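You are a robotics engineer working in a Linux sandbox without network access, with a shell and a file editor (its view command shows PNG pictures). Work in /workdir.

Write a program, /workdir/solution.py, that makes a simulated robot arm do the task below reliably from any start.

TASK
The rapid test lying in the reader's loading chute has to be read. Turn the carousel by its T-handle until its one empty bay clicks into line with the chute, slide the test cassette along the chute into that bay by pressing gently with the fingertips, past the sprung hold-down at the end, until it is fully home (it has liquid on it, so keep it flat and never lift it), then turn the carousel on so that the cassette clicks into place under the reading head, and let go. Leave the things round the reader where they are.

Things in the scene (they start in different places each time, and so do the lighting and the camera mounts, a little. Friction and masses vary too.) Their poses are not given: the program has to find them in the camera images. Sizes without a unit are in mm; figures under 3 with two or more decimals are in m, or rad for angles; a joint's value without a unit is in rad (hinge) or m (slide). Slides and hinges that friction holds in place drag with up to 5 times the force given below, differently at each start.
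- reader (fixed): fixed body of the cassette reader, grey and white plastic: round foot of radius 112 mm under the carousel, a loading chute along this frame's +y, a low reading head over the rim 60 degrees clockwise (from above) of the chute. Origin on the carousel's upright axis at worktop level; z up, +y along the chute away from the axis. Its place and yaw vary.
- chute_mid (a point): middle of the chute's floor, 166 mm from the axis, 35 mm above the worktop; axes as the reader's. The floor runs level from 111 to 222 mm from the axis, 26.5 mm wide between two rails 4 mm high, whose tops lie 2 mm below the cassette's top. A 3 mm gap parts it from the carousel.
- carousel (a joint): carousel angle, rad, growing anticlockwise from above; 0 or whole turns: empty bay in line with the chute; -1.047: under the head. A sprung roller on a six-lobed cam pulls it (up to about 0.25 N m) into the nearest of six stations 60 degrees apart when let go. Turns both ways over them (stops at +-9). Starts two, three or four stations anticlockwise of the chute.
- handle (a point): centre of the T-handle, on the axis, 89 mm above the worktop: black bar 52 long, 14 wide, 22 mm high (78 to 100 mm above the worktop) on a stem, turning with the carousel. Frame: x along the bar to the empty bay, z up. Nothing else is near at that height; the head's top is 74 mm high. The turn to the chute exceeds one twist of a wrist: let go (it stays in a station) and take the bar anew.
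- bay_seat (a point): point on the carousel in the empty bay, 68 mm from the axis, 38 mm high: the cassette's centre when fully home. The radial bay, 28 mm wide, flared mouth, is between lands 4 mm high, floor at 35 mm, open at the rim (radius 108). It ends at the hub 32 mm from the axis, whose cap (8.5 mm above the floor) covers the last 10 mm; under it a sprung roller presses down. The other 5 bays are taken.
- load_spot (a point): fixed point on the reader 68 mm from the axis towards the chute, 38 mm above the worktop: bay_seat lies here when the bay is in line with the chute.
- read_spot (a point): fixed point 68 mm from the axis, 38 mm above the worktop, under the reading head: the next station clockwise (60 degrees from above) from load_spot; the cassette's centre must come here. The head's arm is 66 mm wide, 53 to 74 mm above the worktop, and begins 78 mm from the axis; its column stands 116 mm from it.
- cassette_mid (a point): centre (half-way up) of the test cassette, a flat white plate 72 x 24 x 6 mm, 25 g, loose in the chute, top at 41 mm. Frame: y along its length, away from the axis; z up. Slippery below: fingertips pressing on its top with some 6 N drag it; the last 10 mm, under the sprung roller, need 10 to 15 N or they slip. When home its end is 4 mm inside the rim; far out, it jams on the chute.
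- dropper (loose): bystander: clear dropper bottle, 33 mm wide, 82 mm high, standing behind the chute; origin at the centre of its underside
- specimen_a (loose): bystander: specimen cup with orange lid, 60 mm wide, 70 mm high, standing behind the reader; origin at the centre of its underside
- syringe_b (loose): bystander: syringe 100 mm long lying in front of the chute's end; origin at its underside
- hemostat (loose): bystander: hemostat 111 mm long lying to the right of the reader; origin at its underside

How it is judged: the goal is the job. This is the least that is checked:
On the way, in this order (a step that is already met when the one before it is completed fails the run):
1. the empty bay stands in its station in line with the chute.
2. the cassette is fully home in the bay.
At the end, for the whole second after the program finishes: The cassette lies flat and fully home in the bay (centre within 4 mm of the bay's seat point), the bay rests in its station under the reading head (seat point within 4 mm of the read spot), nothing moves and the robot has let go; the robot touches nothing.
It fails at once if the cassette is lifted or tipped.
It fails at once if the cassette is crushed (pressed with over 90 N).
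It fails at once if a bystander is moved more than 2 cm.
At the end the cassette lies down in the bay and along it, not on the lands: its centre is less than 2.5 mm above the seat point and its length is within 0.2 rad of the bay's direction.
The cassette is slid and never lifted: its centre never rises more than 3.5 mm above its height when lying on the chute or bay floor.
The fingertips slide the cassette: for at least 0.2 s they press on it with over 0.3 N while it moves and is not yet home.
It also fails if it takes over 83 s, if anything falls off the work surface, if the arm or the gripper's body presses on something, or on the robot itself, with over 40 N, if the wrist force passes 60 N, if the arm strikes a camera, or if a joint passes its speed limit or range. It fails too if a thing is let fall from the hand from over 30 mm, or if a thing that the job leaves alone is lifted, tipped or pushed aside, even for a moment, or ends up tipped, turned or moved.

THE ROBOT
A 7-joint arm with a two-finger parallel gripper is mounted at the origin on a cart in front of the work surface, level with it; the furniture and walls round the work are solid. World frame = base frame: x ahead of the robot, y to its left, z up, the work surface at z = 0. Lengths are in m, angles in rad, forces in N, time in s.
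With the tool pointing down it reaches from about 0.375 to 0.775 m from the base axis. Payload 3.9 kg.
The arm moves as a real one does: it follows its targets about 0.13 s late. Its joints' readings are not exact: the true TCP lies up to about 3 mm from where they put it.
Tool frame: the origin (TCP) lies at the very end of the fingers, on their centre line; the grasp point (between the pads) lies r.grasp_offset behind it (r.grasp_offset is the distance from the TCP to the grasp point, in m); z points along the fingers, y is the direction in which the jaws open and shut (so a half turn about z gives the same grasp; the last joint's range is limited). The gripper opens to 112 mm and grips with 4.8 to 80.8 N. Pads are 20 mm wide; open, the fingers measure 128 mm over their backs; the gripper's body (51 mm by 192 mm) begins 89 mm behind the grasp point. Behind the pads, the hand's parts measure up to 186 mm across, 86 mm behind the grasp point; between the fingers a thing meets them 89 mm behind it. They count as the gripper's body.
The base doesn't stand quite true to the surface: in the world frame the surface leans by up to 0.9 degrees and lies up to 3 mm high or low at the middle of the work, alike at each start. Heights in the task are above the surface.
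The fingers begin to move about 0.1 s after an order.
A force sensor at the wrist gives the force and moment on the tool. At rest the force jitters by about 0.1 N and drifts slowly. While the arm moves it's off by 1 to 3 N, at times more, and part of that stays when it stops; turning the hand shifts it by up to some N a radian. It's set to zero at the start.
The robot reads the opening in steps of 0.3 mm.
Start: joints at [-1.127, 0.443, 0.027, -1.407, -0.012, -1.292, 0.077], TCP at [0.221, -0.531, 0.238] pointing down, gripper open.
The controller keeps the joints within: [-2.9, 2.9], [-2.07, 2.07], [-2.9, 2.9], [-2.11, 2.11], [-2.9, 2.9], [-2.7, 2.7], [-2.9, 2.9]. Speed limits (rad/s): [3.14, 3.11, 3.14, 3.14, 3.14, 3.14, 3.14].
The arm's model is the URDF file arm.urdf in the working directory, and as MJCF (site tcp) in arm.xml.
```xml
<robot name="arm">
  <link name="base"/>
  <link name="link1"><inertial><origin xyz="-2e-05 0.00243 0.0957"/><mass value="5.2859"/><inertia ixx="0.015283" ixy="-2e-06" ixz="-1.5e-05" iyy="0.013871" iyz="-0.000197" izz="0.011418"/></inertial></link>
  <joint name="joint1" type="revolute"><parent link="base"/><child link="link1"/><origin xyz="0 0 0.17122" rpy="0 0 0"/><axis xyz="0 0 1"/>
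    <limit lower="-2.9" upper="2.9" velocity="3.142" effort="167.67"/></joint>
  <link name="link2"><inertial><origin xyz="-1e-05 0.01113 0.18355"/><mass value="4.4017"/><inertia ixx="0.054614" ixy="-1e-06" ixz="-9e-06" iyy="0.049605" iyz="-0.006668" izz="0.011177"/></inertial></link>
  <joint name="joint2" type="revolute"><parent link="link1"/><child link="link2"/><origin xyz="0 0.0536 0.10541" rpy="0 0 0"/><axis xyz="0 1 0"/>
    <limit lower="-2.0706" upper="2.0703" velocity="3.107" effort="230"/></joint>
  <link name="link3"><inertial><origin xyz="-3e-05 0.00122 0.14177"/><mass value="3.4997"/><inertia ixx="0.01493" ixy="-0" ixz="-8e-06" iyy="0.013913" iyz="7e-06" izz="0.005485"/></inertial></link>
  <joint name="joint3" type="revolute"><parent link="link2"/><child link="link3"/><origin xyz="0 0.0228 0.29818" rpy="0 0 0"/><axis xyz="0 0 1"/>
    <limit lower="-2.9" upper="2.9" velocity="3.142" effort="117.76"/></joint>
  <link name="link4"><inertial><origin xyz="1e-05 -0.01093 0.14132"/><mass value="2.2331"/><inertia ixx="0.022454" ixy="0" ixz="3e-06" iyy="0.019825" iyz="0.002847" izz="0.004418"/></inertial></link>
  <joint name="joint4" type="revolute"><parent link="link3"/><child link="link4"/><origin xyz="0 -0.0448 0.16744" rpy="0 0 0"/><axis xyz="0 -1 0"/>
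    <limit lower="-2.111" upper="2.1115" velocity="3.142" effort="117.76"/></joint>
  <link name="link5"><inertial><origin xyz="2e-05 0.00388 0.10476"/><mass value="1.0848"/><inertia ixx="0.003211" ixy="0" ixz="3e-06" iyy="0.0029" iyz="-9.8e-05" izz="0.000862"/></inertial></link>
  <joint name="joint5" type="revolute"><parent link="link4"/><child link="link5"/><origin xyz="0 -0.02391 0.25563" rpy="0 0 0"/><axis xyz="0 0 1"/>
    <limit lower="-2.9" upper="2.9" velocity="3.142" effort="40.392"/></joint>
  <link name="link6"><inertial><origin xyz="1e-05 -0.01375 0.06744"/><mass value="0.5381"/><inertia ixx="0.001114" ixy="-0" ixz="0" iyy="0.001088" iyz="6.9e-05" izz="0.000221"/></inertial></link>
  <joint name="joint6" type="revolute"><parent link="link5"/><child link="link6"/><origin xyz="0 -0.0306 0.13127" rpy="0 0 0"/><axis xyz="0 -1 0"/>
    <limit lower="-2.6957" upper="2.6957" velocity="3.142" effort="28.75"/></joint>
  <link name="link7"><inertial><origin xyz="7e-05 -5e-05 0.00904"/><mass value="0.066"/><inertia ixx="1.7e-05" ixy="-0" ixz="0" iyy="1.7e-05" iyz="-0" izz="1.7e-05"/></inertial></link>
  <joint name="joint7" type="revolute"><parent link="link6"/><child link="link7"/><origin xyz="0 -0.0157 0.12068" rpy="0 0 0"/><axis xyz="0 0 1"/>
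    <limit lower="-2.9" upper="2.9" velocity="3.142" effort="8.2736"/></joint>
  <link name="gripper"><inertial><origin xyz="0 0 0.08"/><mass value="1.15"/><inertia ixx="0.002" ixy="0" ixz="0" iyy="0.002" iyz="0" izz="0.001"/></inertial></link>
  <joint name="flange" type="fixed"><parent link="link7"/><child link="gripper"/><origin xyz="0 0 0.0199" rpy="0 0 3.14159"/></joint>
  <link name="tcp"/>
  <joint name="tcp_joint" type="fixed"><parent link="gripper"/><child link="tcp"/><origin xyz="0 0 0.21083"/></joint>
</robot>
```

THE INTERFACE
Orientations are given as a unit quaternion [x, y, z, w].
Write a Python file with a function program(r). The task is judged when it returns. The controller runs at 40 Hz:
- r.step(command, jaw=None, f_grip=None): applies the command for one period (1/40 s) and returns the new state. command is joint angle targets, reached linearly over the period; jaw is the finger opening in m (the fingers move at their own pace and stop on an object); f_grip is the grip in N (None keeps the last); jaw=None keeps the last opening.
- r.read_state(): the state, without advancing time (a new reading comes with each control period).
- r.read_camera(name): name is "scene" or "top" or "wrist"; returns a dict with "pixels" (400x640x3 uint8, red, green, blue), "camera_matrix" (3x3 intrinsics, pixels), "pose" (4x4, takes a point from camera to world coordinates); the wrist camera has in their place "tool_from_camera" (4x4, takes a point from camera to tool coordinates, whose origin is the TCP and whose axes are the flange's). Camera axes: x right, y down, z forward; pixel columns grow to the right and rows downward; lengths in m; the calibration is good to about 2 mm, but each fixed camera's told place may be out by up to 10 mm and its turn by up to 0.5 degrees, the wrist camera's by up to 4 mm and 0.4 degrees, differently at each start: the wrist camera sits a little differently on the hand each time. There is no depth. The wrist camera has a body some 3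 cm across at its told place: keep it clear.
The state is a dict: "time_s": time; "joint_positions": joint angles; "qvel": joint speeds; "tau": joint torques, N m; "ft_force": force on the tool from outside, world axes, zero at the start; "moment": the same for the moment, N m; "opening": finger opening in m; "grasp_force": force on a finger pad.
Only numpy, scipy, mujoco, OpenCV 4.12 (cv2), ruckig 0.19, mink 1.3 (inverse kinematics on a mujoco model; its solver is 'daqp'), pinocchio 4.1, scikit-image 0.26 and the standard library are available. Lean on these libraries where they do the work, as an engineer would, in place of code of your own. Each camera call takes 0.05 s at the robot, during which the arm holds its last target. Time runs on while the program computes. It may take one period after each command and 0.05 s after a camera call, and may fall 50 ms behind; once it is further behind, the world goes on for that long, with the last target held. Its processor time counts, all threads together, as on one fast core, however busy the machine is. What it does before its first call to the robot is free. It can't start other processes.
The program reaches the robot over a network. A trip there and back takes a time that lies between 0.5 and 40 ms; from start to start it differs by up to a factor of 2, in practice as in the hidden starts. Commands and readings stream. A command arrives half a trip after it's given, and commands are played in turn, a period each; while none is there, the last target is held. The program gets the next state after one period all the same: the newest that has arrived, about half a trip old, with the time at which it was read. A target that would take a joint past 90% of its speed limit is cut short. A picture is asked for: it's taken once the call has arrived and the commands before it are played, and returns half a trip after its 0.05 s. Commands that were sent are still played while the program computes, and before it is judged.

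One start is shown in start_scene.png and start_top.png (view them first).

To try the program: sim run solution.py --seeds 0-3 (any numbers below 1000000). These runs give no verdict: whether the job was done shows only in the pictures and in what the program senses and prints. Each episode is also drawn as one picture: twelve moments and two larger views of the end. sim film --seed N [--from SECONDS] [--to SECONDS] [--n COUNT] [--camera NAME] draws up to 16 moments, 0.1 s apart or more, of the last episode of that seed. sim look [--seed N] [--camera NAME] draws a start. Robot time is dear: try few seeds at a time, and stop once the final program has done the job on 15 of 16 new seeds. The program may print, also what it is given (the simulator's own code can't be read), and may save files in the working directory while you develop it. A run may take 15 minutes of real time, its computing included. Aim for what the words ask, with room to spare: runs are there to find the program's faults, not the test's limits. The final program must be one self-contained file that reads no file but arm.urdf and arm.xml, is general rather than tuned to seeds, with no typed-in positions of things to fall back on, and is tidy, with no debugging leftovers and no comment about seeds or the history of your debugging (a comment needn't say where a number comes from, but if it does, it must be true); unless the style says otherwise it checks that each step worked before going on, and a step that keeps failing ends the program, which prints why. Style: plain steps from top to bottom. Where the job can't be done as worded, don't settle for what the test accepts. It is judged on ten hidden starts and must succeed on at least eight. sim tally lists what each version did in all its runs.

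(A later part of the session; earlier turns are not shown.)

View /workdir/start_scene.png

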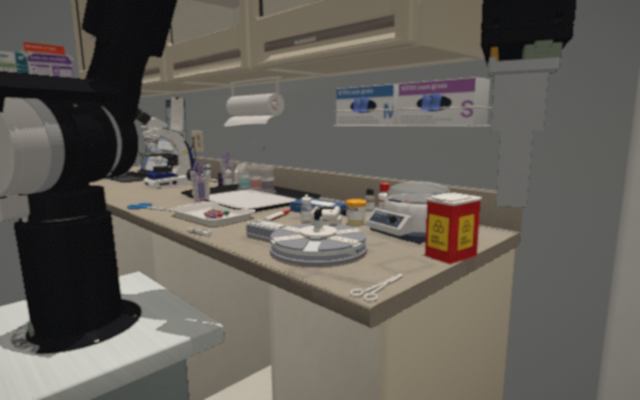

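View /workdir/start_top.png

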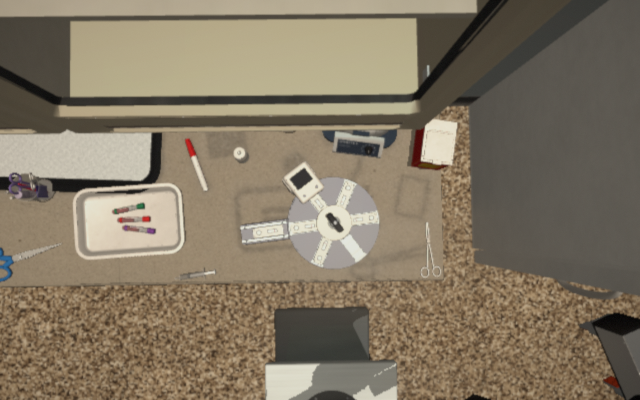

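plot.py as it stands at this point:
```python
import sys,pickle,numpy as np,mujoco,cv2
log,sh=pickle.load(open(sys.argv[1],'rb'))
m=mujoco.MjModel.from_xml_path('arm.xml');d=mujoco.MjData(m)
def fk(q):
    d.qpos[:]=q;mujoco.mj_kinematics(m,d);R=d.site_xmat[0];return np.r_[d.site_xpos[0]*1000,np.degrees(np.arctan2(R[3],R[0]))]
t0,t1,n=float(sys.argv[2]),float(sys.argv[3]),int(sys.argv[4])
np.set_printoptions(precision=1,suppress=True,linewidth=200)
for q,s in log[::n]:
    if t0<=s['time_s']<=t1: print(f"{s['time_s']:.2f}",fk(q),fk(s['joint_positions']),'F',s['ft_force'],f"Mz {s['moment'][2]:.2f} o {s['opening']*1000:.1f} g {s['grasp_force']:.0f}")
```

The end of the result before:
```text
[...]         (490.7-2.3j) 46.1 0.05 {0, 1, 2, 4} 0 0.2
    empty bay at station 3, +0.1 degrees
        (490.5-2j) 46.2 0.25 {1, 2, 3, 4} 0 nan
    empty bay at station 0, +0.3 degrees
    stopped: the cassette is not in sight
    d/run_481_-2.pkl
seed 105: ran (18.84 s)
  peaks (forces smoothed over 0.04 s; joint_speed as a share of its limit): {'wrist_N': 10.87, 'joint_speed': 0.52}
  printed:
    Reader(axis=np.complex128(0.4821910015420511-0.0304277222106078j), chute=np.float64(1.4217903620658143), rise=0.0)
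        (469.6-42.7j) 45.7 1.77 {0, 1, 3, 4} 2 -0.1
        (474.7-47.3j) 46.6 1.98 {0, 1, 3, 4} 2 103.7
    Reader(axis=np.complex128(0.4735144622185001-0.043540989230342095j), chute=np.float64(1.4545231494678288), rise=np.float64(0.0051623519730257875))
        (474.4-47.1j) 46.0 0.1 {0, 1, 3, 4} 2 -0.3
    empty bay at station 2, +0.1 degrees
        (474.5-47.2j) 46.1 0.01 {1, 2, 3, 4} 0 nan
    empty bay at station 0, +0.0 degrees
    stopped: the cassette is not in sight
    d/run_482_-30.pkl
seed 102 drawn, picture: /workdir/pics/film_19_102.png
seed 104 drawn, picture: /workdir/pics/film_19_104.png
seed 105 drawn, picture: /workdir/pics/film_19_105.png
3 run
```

```bash
cd /workdir; cat > chk2.py <<'E'
import glob,pickle,solution as S,numpy as np,cv2
ims=[]
for f in sorted(glob.glob('d/run*.pkl')):
    log,sh=pickle.load(open(f,'rb'));o=[]
    for s,ax,ch in sh[1:4]:
        v=S.read_view(s,ax,ch);w=S.find_wells(s,ax);cam=complex(*s['pose'][:2,3]);k=(s['pose'][2,3]-v.top)/(s['pose'][2,3]-.041)
        w=cam+(w-cam)*k;far=w[abs(w-v.axis).argmax()]
        p=s['camera_matrix']@np.linalg.inv(s['pose'])[:3]@[far.real,far.imag,v.top,1]
        o.append((round(np.degrees(np.angle((far-v.axis)/S.unit(ch))-v.skew),2),round(abs(far-v.axis)*1000),int(p[0]/p[2])))
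    print(f,[tuple(map(float,x)) for x in o]); ims.append(sh[3][0]['pixels'][:300,:,::-1])
cv2.imwrite('m.png',np.vstack([np.hstack(ims[i:i+3]) for i in(0,3,6)]))
E
python3 chk2.py; python3 plot.py d/run_481_-2.pkl 10.5 17 3 | cut -c1-200
```

View /workdir/m.png

```text
d/run_462_-5.pkl [(-0.62, 190.0, 83.0), (-0.56, 190.0, 84.0), (-0.25, 190.0, 83.0)]
d/run_479_-60.pkl [(-0.41, 181.0, 103.0), (-0.34, 181.0, 90.0), (-0.29, 181.0, 90.0)]
d/run_481_-2.pkl [(5.47, 197.0, 77.0), (5.47, 197.0, 78.0), (5.35, 196.0, 78.0)]
d/run_482_-30.pkl [(-5.03, 194.0, 99.0), (-4.98, 194.0, 78.0), (-4.86, 194.0, 78.0)]
d/run_484_1.pkl [(-0.27, 191.0, 74.0), (-0.52, 192.0, 77.0), (-0.11, 192.0, 78.0)]
d/run_499_-59.pkl [(-0.32, 193.0, 63.0), (-0.33, 193.0, 76.0), (-0.15, 194.0, 76.0)]
d/run_504_-6.pkl [(0.07, 183.0, 93.0), (-0.16, 183.0, 93.0), (-0.15, 183.0, 92.0)]
d/run_511_49.pkl [(0.15, 191.0, 91.0), (0.15, 191.0, 83.0), (0.08, 191.0, 83.0)]
d/run_515_-19.pkl [(-0.03, 186.0, 92.0), (-0.14, 186.0, 88.0), (-0.27, 186.0, 90.0)]
10.51 [491.8  -2.5  88.  -92.2] [491.8  -2.6  87.9 -92.2] F [ 0.2 -0.3  0.1] Mz -0.01 o 44.9 g 0
10.58 [491.8  -2.5  88.  -92.2] [491.8  -2.6  87.9 -92.2] F [ 0.1 -0.3 -0.1] Mz 0.01 o 44.9 g 0
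10.66 [491.8  -2.5  88.  -92.2] [491.7  -2.6  87.8 -92.2] F [ 0.1 -0.3  0.1] Mz -0.01 o 42.4 g 0
10.73 [491.8  -2.5  88.  -92.2] [491.7  -2.6  87.8 -92.2] F [ 0.1 -0.2  0.2] Mz -0.01 o 34.3 g 0
10.81 [491.8  -2.5  88.  -92.2] [491.7  -2.6  87.8 -92.2] F [ 0.  -0.2  0.1] Mz 0.00 o 25.5 g 0
10.88 [491.8  -2.5  88.  -92.2] [491.7  -2.6  87.8 -92.2] F [ 0.  -0.2  0.1] Mz -0.00 o 16.1 g 0
10.96 [491.8  -2.5  88.  -92.2] [492.5  -2.6  87.9 -92.2] F [0.7 0.9 1.3] Mz 0.11 o 13.9 g 15
11.03 [491.8  -2.5  88.  -92.2] [492.5  -2.6  87.8 -92.2] F [0.5 1.1 2.4] Mz 0.10 o 13.9 g 15
11.11 [491.8  -2.5  88.  -92.2] [492.5  -2.6  87.8 -92.2] F [0.4 1.1 2.3] Mz 0.09 o 13.9 g 15
11.18 [491.8  -2.5  88.  -92.2] [492.5  -2.6  87.8 -92.2] F [0.5 1.2 2.3] Mz 0.08 o 13.9 g 15
11.26 [491.8  -2.5  88.  -92.2] [492.5  -2.6  87.8 -92.1] F [0.2 1.1 3. ] Mz 0.15 o 13.9 g 50
11.33 [491.8  -2.5  88.  -92.2] [492.5  -2.6  87.8 -92.1] F [0.1 1.1 3. ] Mz 0.14 o 13.9 g 50
11.41 [491.8  -2.5  88.  -92.2] [492.5  -2.6  87.9 -92.1] F [0.7 1.  2.3] Mz 0.14 o 13.9 g 50
11.48 [491.8  -2.5  88.  -92.2] [492.4  -2.6  87.9 -92.1] F [1.4 0.9 1.8] Mz 0.15 o 13.9 g 50
11.56 [491.8  -2.5  88.  -92.1] [492.4  -2.6  87.9 -92.1] F [2.3 0.7 0.9] Mz 0.13 o 13.9 g 50
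11.63 [491.8  -2.5  88.  -91.7] [492.4  -2.6  87.9 -92.1] F [2.3 0.7 1. ] Mz 0.12 o 13.9 g 50
11.71 [491.8  -2.5  88.  -90.3] [492.4  -2.6  87.9 -91.8] F [3.2 0.5 0. ] Mz -0.00 o 13.9 g 50
11.78 [491.8  -2.5  88.  -87.6] [492.4  -2.6  87.9 -90.7] F [3.4 0.9 0.4] Mz -0.02 o 13.9 g 50
11.86 [491.8  -2.5  88.  -84. ] [492.4  -2.6  87.9 -88.7] F [ 2.9  0.7 -0.3] Mz -0.00 o 13.9 g 50
11.93 [491.8  -2.5  88.  -80.2] [492.4  -2.6  87.9 -85.8] F [2.9 1.2 0.4] Mz -0.46 o 13.9 g 50
12.01 [491.8  -2.5  88.  -76.3] [492.4  -2.6  87.9 -82.3] F [ 2.3  1.2 -0.8] Mz -0.39 o 13.9 g 50
12.08 [491.8  -2.5  88.  -72.4] [492.4  -2.6  87.9 -78.5] F [ 2.2  0.6 -1.3] Mz -0.40 o 13.9 g 50
12.16 [491.8  -2.5  88.  -68.6] [492.4  -2.6  87.9 -74.7] F [ 3.3  0.9 -1.8] Mz -0.39 o 13.9 g 50
12.23 [491.8  -2.5  88.  -64.7] [492.4  -2.6  87.9 -70.9] F [ 3.2  1.7 -1.1] Mz -0.34 o 13.9 g 50
12.31 [491.8  -2.5  88.  -60.8] [492.4  -2.6  87.9 -67. ] F [ 3.9  0.4 -1.5] Mz -0.34 o 13.9 g 50
12.38 [491.8  -2.5  88.  -57. ] [492.4  -2.6  87.9 -63.1] F [ 3.5  0.5 -0.3] Mz -0.29 o 13.9 g 50
12.46 [491.8  -2.5  88.  -53.1] [492.4  -2.6  87.9 -59.2] F [ 2.9 -0.3 -0.2] Mz -0.28 o 13.9 g 50
12.53 [491.8  -2.5  88.  -49.2] [492.4  -2.6  87.9 -55.4] F [ 3.2  0.4 -0.8] Mz -0.23 o 13.9 g 50
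12.61 [491.8  -2.5  88.  -45.4] [492.4  -2.6  87.9 -51.5] F [ 3.3 -0.4 -0.2] Mz -0.18 o 13.9 g 50
12.68 [491.8  -2.5  88.  -41.5] [492.4  -2.6  87.9 -47.6] F [ 3.5  0.4 -2. ] Mz -0.17 o 13.9 g 50
12.76 [491.8  -2.5  88.  -37.6] [492.4  -2.6  87.9 -43.7] F [ 2.8  0.2 -0.8] Mz -0.13 o 13.9 g 50
12.83 [491.8  -2.5  88.  -33.8] [492.4  -2.6  87.9 -39.9] F [ 2.8  0.7 -1.1] Mz -0.11 o 13.9 g 50
12.91 [491.8  -2.5  88.  -29.9] [492.4  -2.6  87.9 -36. ] F [ 3.   0.  -1.6] Mz -0.09 o 13.9 g 50
12.98 [491.8  -2.5  88.  -26. ] [492.4  -2.7  87.9 -32.1] F [ 3.8 -0.5 -1.9] Mz -0.04 o 13.9 g 50
13.06 [491.8  -2.5  88.  -22.2] [492.4  -2.7  87.9 -28.2] F [ 4.1 -1.  -1.2] Mz -0.03 o 13.9 g 50
13.13 [491.8  -2.5  88.  -18.3] [492.4  -2.7  87.9 -24.5] F [ 3.3 -0.6 -1.7] Mz -0.39 o 13.9 g 50
13.21 [491.8  -2.5  88.  -14.4] [492.4  -2.7  87.9 -20.6] F [3.3 0.4 0.1] Mz -0.44 o 13.9 g 50
13.28 [491.8  -2.5  88.  -10.6] [492.4  -2.7  87.9 -16.7] F [ 3.4  0.4 -0.9] Mz -0.40 o 13.9 g 50
13.36 [491.8  -2.5  88.   -6.7] [492.4  -2.7  87.9 -12.9] F [ 2.6 -1.2 -0.7] Mz -0.38 o 13.9 g 50
13.43 [491.8  -2.5  88.   -2.8] [492.4  -2.7  87.9  -9. ] F [ 3.3  0.3 -1. ] Mz -0.35 o 13.9 g 50
13.51 [491.8  -2.5  88.    1. ] [492.4  -2.7  87.9  -5.1] F [ 2.6 -0.6 -2.1] Mz -0.32 o 13.9 g 50
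13.58 [491.8  -2.5  88.    4.9] [492.4  -2.7  87.9  -1.2] F [ 3.6 -0.4 -1.2] Mz -0.27 o 13.9 g 50
13.66 [491.8  -2.5  88.    8.8] [492.4  -2.7  87.9   2.6] F [ 4.   0.  -0.3] Mz -0.26 o 13.9 g 50
13.73 [491.8  -2.5  88.   12.6] [492.4  -2.7  87.9   6.5] F [ 3.5 -0.7 -0.9] Mz -0.22 o 13.9 g 50
13.81 [491.8  -2.5  88.   16.5] [492.4  -2.7  87.9  10.4] F [ 3.  -0.8 -1. ] Mz -0.20 o 13.9 g 50
13.88 [491.8  -2.5  88.   20.4] [492.4  -2.7  87.9  14.3] F [ 3.4 -0.6 -1. ] Mz -0.17 o 13.9 g 50
13.96 [491.8  -2.5  88.   24.2] [492.4  -2.7  87.9  18.1] F [ 3.8 -0.8 -2.4] Mz -0.13 o 13.9 g 50
14.03 [491.8  -2.5  88.   28.1] [492.4  -2.7  87.9  22. ] F [ 4.2 -0.7 -1.7] Mz -0.11 o 13.9 g 50
14.11 [491.8  -2.5  88.   32. ] [492.4  -2.7  87.9  25.9] F [ 3.8 -0.8 -1.4] Mz -0.06 o 13.9 g 50
14.18 [491.8  -2.5  88.   35.8] [492.4  -2.7  87.9  29.8] F [ 4.4 -0.3 -1.7] Mz -0.06 o 13.9 g 50
14.26 [491.8  -2.5  88.   39.7] [492.4  -2.7  87.9  33.6] F [ 3.7 -0.9 -1.7] Mz -0.18 o 13.9 g 50
14.33 [491.8  -2.5  88.   43.6] [492.4  -2.7  87.9  37.4] F [ 2.8 -0.7 -1.8] Mz -0.44 o 13.9 g 50
14.41 [491.8  -2.5  88.   47.4] [492.4  -2.7  87.9  41.3] F [ 5.1 -0.2 -2.3] Mz -0.42 o 13.9 g 50
14.48 [491.8  -2.5  88.   51.3] [492.4  -2.7  87.9  45.2] F [ 4.5 -1.6 -2.1] Mz -0.38 o 13.9 g 50
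14.56 [491.8  -2.5  88.   55.2] [492.4  -2.7  87.9  49. ] F [ 4.6 -1.4 -1.2] Mz -0.37 o 13.9 g 50
14.63 [491.8  -2.5  88.   59. ] [492.4  -2.7  87.9  52.9] F [ 3.7 -0.4 -1.1] Mz -0.33 o 13.9 g 50
14.71 [491.8  -2.5  88.   62.9] [492.4  -2.7  87.9  56.8] F [ 2.5 -0.7 -2.3] Mz -0.32 o 13.9 g 50
14.78 [491.8  -2.5  88.   66.8] [492.4  -2.7  87.9  60.6] F [ 4.2 -1.  -2.1] Mz -0.30 o 13.9 g 50
14.86 [491.8  -2.5  88.   70.6] [492.4  -2.7  87.9  64.5] F [ 4.8 -1.2 -1.8] Mz -0.24 o 13.9 g 50
14.93 [491.8  -2.5  88.   74.5] [492.4  -2.7  87.9  68.4] F [ 4.6 -0.7 -2.9] Mz -0.23 o 13.9 g 50
15.01 [491.8  -2.5  88.   78.4] [492.4  -2.7  87.9  72.3] F [ 3.9 -0.4 -2.8] Mz -0.17 o 13.9 g 50
15.08 [491.8  -2.5  88.   82.1] [492.4  -2.7  87.9  76.1] F [ 4.5 -1.5 -3.2] Mz -0.14 o 13.9 g 50
15.16 [491.8  -2.5  88.   85.1] [492.4  -2.7  87.9  79.9] F [ 5.  -1.1 -3. ] Mz -0.08 o 13.9 g 50
15.23 [491.8  -2.5  88.   87. ] [492.4  -2.7  87.9  83.1] F [ 5.2 -1.5 -3.6] Mz -0.05 o 13.9 g 50
15.31 [491.8  -2.5  88.   87.7] [492.4  -2.7  87.9  85.5] F [ 4.8 -1.7 -3.2] Mz -0.05 o 13.9 g 50
15.38 [491.9  -2.5  88.   87.8] [492.4  -2.7  87.9  86.8] F [ 5.  -0.9 -3.4] Mz -0.02 o 13.9 g 50
15.46 [491.9  -2.5  88.   87.8] [492.4  -2.7  87.9  87.4] F [ 5.1 -1.4 -3.1] Mz -0.02 o 13.9 g 50
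15.53 [491.9  -2.5  88.   87.8] [492.4  -2.7  87.9  87.6] F [ 5.3 -1.6 -3. ] Mz -0.03 o 13.9 g 50
15.61 [491.9  -2.5  88.   87.8] [492.4  -2.7  87.9  87.7] F [ 5.1 -1.5 -2.9] Mz -0.03 o 13.9 g 50
15.68 [491.9  -2.5  88.   87.8] [492.4  -2.7  87.9  87.7] F [ 5.1 -1.4 -3.1] Mz -0.04 o 13.9 g 50
15.76 [492.   -2.5  88.   87.8] [492.4  -2.7  87.9  87.7] F [ 5.2 -1.6 -3. ] Mz -0.00 o 13.9 g 50
15.83 [492.   -2.5  88.   87.8] [492.4  -2.7  87.9  87.7] F [ 5.2 -1.6 -3. ] Mz -0.04 o 13.9 g 50
15.91 [492.   -2.5  88.   87.8] [492.3  -2.7  87.9  87.7] F [-1.3  0.2  1. ] Mz -0.01 o 14.7 g 0
15.98 [492.   -2.5  88.   87.8] [491.3  -2.5  87.8  87.7] F [-1.6  0.8  0.1] Mz -0.01 o 21.6 g 0
16.06 [492.   -2.5  88.   87.8] [491.3  -2.6  87.8  87.7] F [-1.5  0.5  0.2] Mz -0.01 o 30.5 g 0
16.13 [492.   -2.5  88.   87.8] [491.3  -2.6  87.8  87.7] F [-1.5  0.6  0.1] Mz -0.01 o 39.6 g 0
16.21 [492.   -2.5  88.   87.8] [491.3  -2.6  87.8  87.7] F [-1.4  0.6  0.2] Mz -0.02 o 43.8 g 0
16.28 [492.   -2.5  88.   87.8] [491.3  -2.6  87.8  87.7] F [-1.4  0.7  0.2] Mz -0.01 o 44.9 g 0
16.36 [492.   -2.5  88.   87.8] [491.3  -2.6  87.8  87.7] F [-1.5  0.5  0.2] Mz 0.00 o 44.9 g 0
16.43 [492.   -2.5  88.1  87.8] [491.3  -2.6  87.8  87.7] F [-1.4  0.7  0.1] Mz -0.02 o 44.9 g 0
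16.51 [492.   -2.5  89.3  87.8] [491.3  -2.6  87.8  87.7] F [-1.4  0.6  0.1] Mz -0.01 o 44.9 g 0
16.58 [492.   -2.5  93.2  87.8] [490.7  -2.5  87.8  87.7] F [-1.3  0.6  0.1] Mz -0.01 o 44.9 g 0
16.66 [492.   -2.5  99.7  87.8] [488.6  -2.3  88.1  87.7] F [-1.3  0.8 -1.4] Mz -0.01 o 44.9 g 0
16.73 [492.   -2.5 107.2  87.8] [487.6  -2.8  92.1  87.7] F [-1.2  1.9 -0.8] Mz -0.01 o 44.9 g 0
16.81 [492.   -2.5 114.   87.8] [488.9  -3.1  99.8  87.7] F [-1.3  1.8 -0.2] Mz -0.00 o 44.9 g 0
16.88 [492.   -2.5 118.3  87.8] [490.4  -3.3 108.2  87.7] F [-0.6  0.5 -0.2] Mz -0.02 o 44.9 g 0
16.96 [492.   -2.5 119.9  87.8] [491.4  -3.4 115.   87.7] F [-0.5 -0.1  1.8] Mz -0.02 o 44.9 g 0
```

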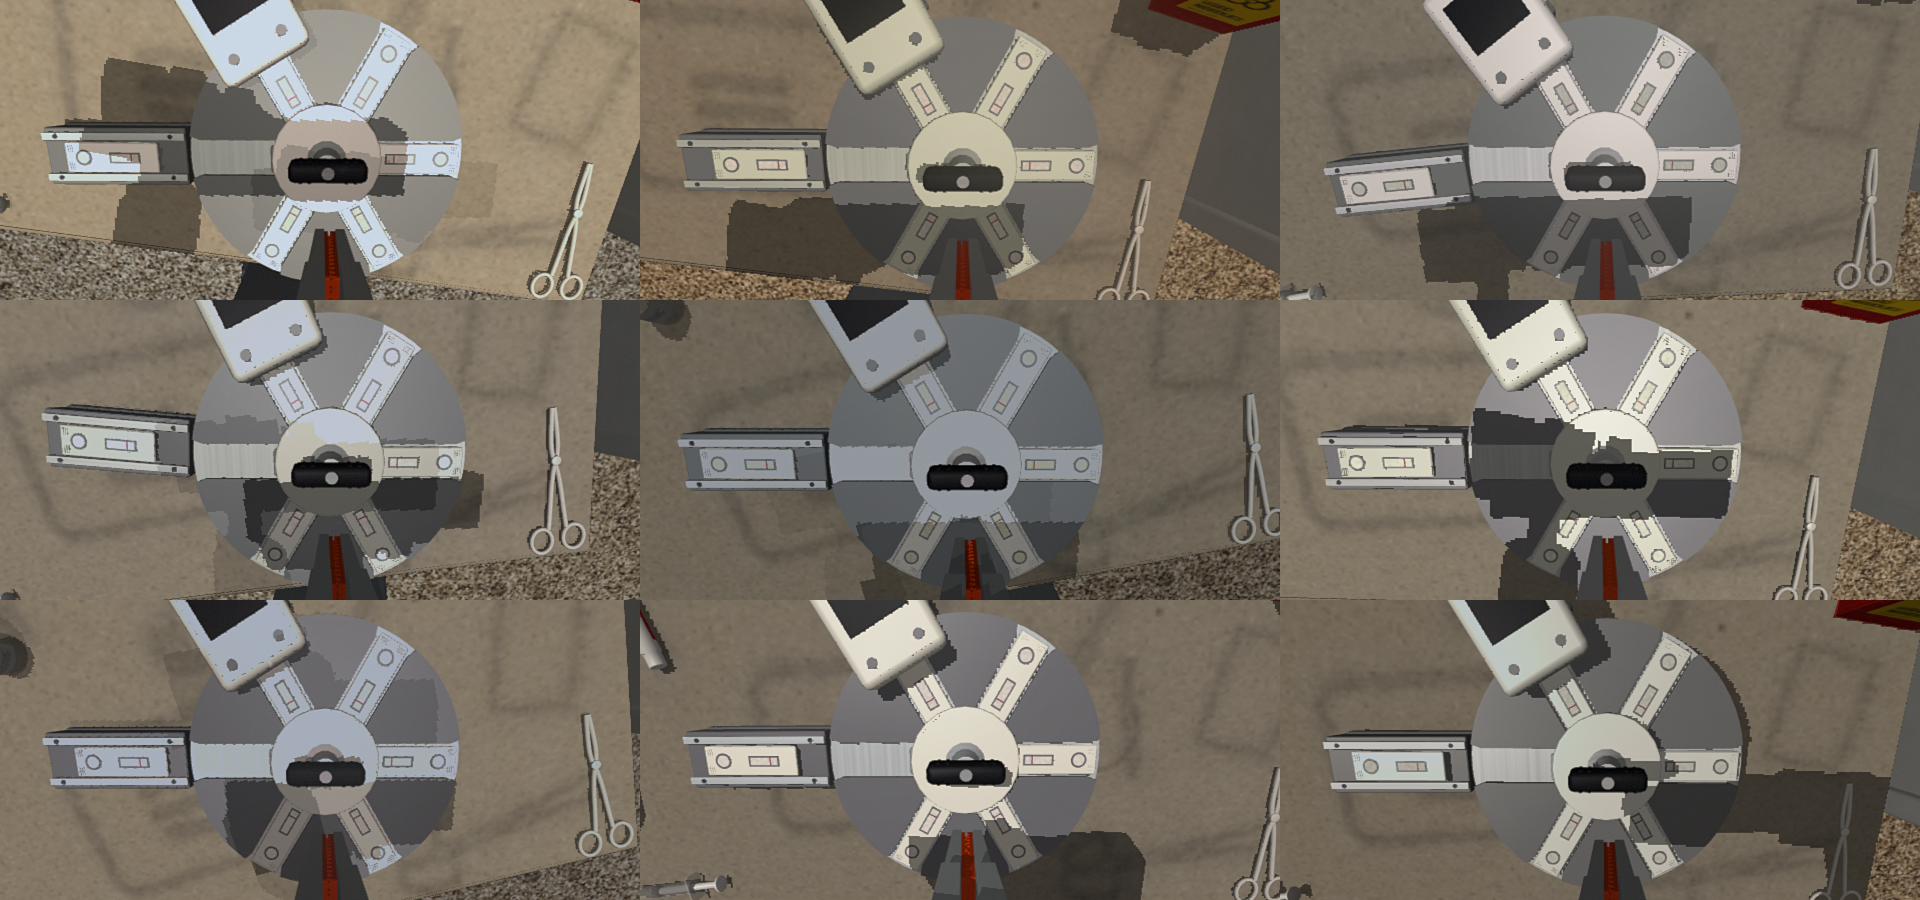

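```bash
cd /workdir; python3 plot.py d/run_511_49.pkl 27.3 32 3
```

```text
27.37 [499.2 146.6  45.1   0.8] [500.  149.6  46.    0.9] F [-0.   1.4  6.7] Mz -0.00 o 0.6 g 3
27.44 [499.2 145.1  45.1   0.8] [500.1 148.1  46.    0.9] F [-0.2  0.9  6.4] Mz -0.01 o 0.6 g 3
27.52 [499.2 143.6  45.1   0.8] [500.1 146.6  45.9   0.9] F [0.  1.8 6.2] Mz -0.00 o 0.6 g 3
27.59 [499.3 142.1  45.1   0.8] [500.1 145.1  45.9   0.9] F [0.4 1.2 6. ] Mz -0.00 o 0.6 g 3
27.67 [499.3 140.6  45.1   0.8] [500.1 143.6  45.9   0.9] F [-0.1  1.5  6.3] Mz 0.01 o 0.6 g 3
27.74 [499.3 139.1  45.1   0.8] [500.2 142.1  45.9   0.9] F [-0.3  1.2  6.4] Mz 0.01 o 0.6 g 3
27.82 [499.3 137.6  45.    0.8] [500.2 140.6  45.9   0.9] F [-0.5  1.4  6.1] Mz -0.01 o 0.6 g 3
27.89 [499.4 136.2  45.    0.8] [500.2 139.1  45.9   0.9] F [0.6 1.1 6.2] Mz 0.01 o 0.6 g 3
27.97 [499.4 135.5  45.    0.8] [500.3 137.6  45.9   0.9] F [0.5 1.3 6.6] Mz 0.01 o 0.6 g 3
28.04 [499.4 135.5  44.9   0.8] [500.3 136.5  45.9   0.8] F [0.1 1.2 6. ] Mz -0.00 o 0.6 g 3
28.12 [499.4 135.5  44.8   0.8] [500.3 136.1  45.8   0.8] F [-0.1  1.3  6.8] Mz 0.00 o 0.6 g 4
28.19 [499.4 135.5  44.6   0.8] [500.3 136.1  45.8   0.8] F [-0.5  1.3  8.5] Mz -0.00 o 0.6 g 4
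28.27 [499.4 135.5  44.5   0.8] [500.3 136.1  45.8   0.9] F [-0.8  1.3  9.7] Mz -0.01 o 0.6 g 5
28.34 [499.4 135.5  44.3   0.8] [500.3 136.1  45.8   0.9] F [-1.   1.4 10.9] Mz -0.01 o 0.6 g 6
28.42 [499.4 135.5  44.3   0.8] [500.3 136.1  45.8   0.9] F [-1.3  1.4 11.9] Mz -0.01 o 0.6 g 6
28.49 [499.4 135.5  44.2   0.8] [500.3 136.1  45.8   0.9] F [-1.5  1.4 12.6] Mz 0.00 o 0.6 g 6
28.57 [499.4 135.4  44.1   0.8] [500.3 136.1  45.8   0.9] F [-1.6  1.4 13.3] Mz 0.01 o 0.6 g 7
28.64 [499.4 134.8  44.1   0.8] [500.3 136.1  45.8   0.9] F [-1.8  1.7 14. ] Mz -0.00 o 0.6 g 7
28.72 [499.4 134.   44.    0.8] [500.3 136.   45.8   0.9] F [-1.9  2.8 14.7] Mz 0.00 o 0.6 g 7
28.79 [499.4 133.3  44.    0.8] [500.4 135.8  45.8   0.9] F [-1.7  3.6 14.5] Mz 0.02 o 0.6 g 7
28.87 [499.4 132.5  44.    0.8] [500.6 135.2  45.8   0.9] F [-1.1  3.  13.7] Mz 0.03 o 0.6 g 7
28.94 [499.4 131.8  43.9   0.8] [500.8 134.4  45.7   0.9] F [-0.8  2.9 13.8] Mz 0.02 o 0.6 g 7
29.02 [499.4 131.   43.9   0.8] [500.9 133.6  45.7   0.9] F [-0.2  2.8 13.3] Mz 0.02 o 0.6 g 7
29.09 [499.4 130.3  43.8   0.8] [501.  132.8  45.6   0.9] F [0.7 1.7 9.9] Mz -0.00 o 0.6 g 5
29.17 [499.5 129.5  43.7   0.8] [501.  132.   45.5   0.9] F [-0.1  2.7 13.7] Mz -0.01 o 0.6 g 7
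29.24 [499.5 128.8  43.7   0.8] [501.1 131.6  45.5   0.9] F [-0.6  4.5 14.2] Mz -0.02 o 0.6 g 7
29.32 [499.5 128.   43.7   0.8] [501.1 131.4  45.5   0.9] F [-0.7  5.7 14.6] Mz -0.03 o 0.6 g 7
29.39 [499.5 127.3  43.6   0.8] [501.1 131.   45.5   0.9] F [-1.1  5.3 14.3] Mz -0.02 o 0.6 g 7
29.47 [499.5 126.5  43.6   0.8] [501.1 130.   45.5   0.9] F [-0.9  4.6 14.4] Mz -0.03 o 0.6 g 7
29.54 [499.5 125.8  43.6   0.8] [501.2 129.1  45.5   0.9] F [-0.6  4.5 14.8] Mz -0.03 o 0.6 g 8
29.62 [499.5 125.   43.6   0.8] [501.2 128.3  45.5   0.9] F [-0.9  4.7 15.1] Mz -0.03 o 0.6 g 8
29.69 [499.5 124.3  43.5   0.8] [501.2 127.7  45.5   0.9] F [-0.8  5.6 15.6] Mz -0.03 o 0.6 g 8
29.77 [499.5 123.5  43.5   0.8] [501.2 127.3  45.5   0.9] F [-1.   6.2 15.7] Mz -0.03 o 0.6 g 8
29.84 [499.6 122.8  43.5   0.8] [501.2 126.7  45.5   0.9] F [-0.7  5.8 15.4] Mz -0.02 o 0.6 g 8
29.92 [499.6 122.   43.5   0.8] [501.3 125.6  45.5   0.9] F [-0.7  4.7 15.3] Mz -0.03 o 0.6 g 8
29.99 [499.6 121.3  43.5   0.8] [501.3 124.7  45.5   0.9] F [-0.8  4.6 15.5] Mz -0.02 o 0.6 g 8
30.07 [499.6 120.5  43.5   0.8] [501.3 123.9  45.5   0.9] F [-0.7  5.1 15.9] Mz -0.04 o 0.6 g 8
30.14 [499.6 119.8  43.5   0.8] [501.3 123.2  45.5   0.9] F [-0.9  5.1 16. ] Mz -0.03 o 0.6 g 8
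30.22 [499.6 119.   43.5   0.8] [501.3 122.4  45.5   0.9] F [-1.   4.8 15.4] Mz -0.04 o 0.6 g 8
30.29 [499.6 118.3  43.5   0.8] [501.3 121.7  45.5   0.9] F [-0.8  5.  15.9] Mz -0.04 o 0.6 g 8
30.37 [499.6 117.5  43.5   0.8] [501.3 121.6  45.5   0.9] F [-1.2  6.6 15.9] Mz -0.02 o 0.6 g 8
30.44 [499.6 116.8  43.5   0.8] [501.5 120.8  45.5   0.9] F [-1.   5.9 15.2] Mz -0.01 o 0.6 g 8
30.52 [499.6 116.5  43.5   0.8] [501.6 119.9  45.5   0.9] F [-0.5  5.4 15.2] Mz -0.02 o 0.6 g 8
30.59 [499.6 116.5  43.4   0.8] [501.7 119.2  45.5   0.9] F [-0.2  5.6 15.6] Mz -0.01 o 0.6 g 8
30.67 [499.6 116.5  43.4   0.8] [501.7 119.1  45.5   0.9] F [-0.5  5.7 15.6] Mz -0.00 o 0.6 g 8
30.74 [499.6 116.5  43.6   0.8] [501.7 119.1  45.5   0.9] F [-0.3  5.7 15.7] Mz -0.01 o 0.6 g 8
30.82 [499.6 116.5  43.9   0.8] [501.7 119.1  45.5   0.9] F [-0.2  5.7 14.1] Mz -0.01 o 0.6 g 7
30.89 [499.6 116.5  44.3   0.8] [501.7 118.8  45.5   0.9] F [ 0.7  3.9 10.7] Mz -0.03 o 0.6 g 5
30.97 [499.6 116.5  44.7   0.8] [501.6 118.4  45.6   0.9] F [0.9 3.2 7.7] Mz -0.02 o 0.6 g 4
31.04 [499.6 116.5  45.1   0.8] [501.3 117.8  45.6   0.9] F [1.1 2.  4.7] Mz 0.00 o 0.6 g 3
31.12 [499.6 116.5  45.4   0.8] [500.9 117.3  45.6   0.9] F [0.8 1.1 2.9] Mz -0.01 o 0.6 g 2
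31.19 [499.6 116.5  45.8   0.8] [500.5 117.   45.7   0.9] F [0.6 0.4 2.5] Mz 0.00 o 0.6 g 1
31.27 [499.6 116.5  46.2   0.8] [500.2 116.6  45.7   0.8] F [ 0.3 -0.1  1.2] Mz -0.01 o 0.6 g 0
31.34 [499.6 116.5  46.6   0.8] [499.8 116.4  45.8   0.8] F [ 0.1 -0.2 -0.2] Mz -0.01 o 0.6 g 0
31.42 [499.6 116.5  46.9   0.8] [499.8 116.3  46.    0.8] F [ 0.  -0.2 -0.3] Mz -0.01 o 0.6 g 0
31.49 [499.6 116.5  47.3   0.8] [499.9 116.4  46.4   0.8] F [ 0.3 -0.  -0.1] Mz -0.01 o 0.6 g 0
31.57 [499.6 116.5  47.5   0.8] [500.  116.5  46.9   0.8] F [-0.1  0.1 -0.1] Mz -0.02 o 0.6 g 0
31.64 [499.6 116.5  48.7   0.8] [500.1 116.6  47.3   0.8] F [ 0.2  0.  -0.1] Mz 0.00 o 0.6 g 0
31.72 [499.6 116.5  52.7   0.8] [500.4 116.6  48.    0.8] F [ 0.4 -0.3 -0.7] Mz 0.00 o 0.6 g 0
31.79 [499.6 116.5  60.    0.8] [499.  116.   50.1   0.8] F [-0.8 -0.7 -1.1] Mz 0.01 o 0.6 g 0
31.87 [499.6 116.5  70.5   0.8] [496.6 115.1  54.6   0.8] F [-0.5  0.1 -1.5] Mz -0.02 o 0.6 g 0
31.94 [499.6 116.5  82.7   0.8] [496.5 114.9  63.3   0.7] F [-1.3  0.6 -0.5] Mz 0.00 o 0.6 g 0
```

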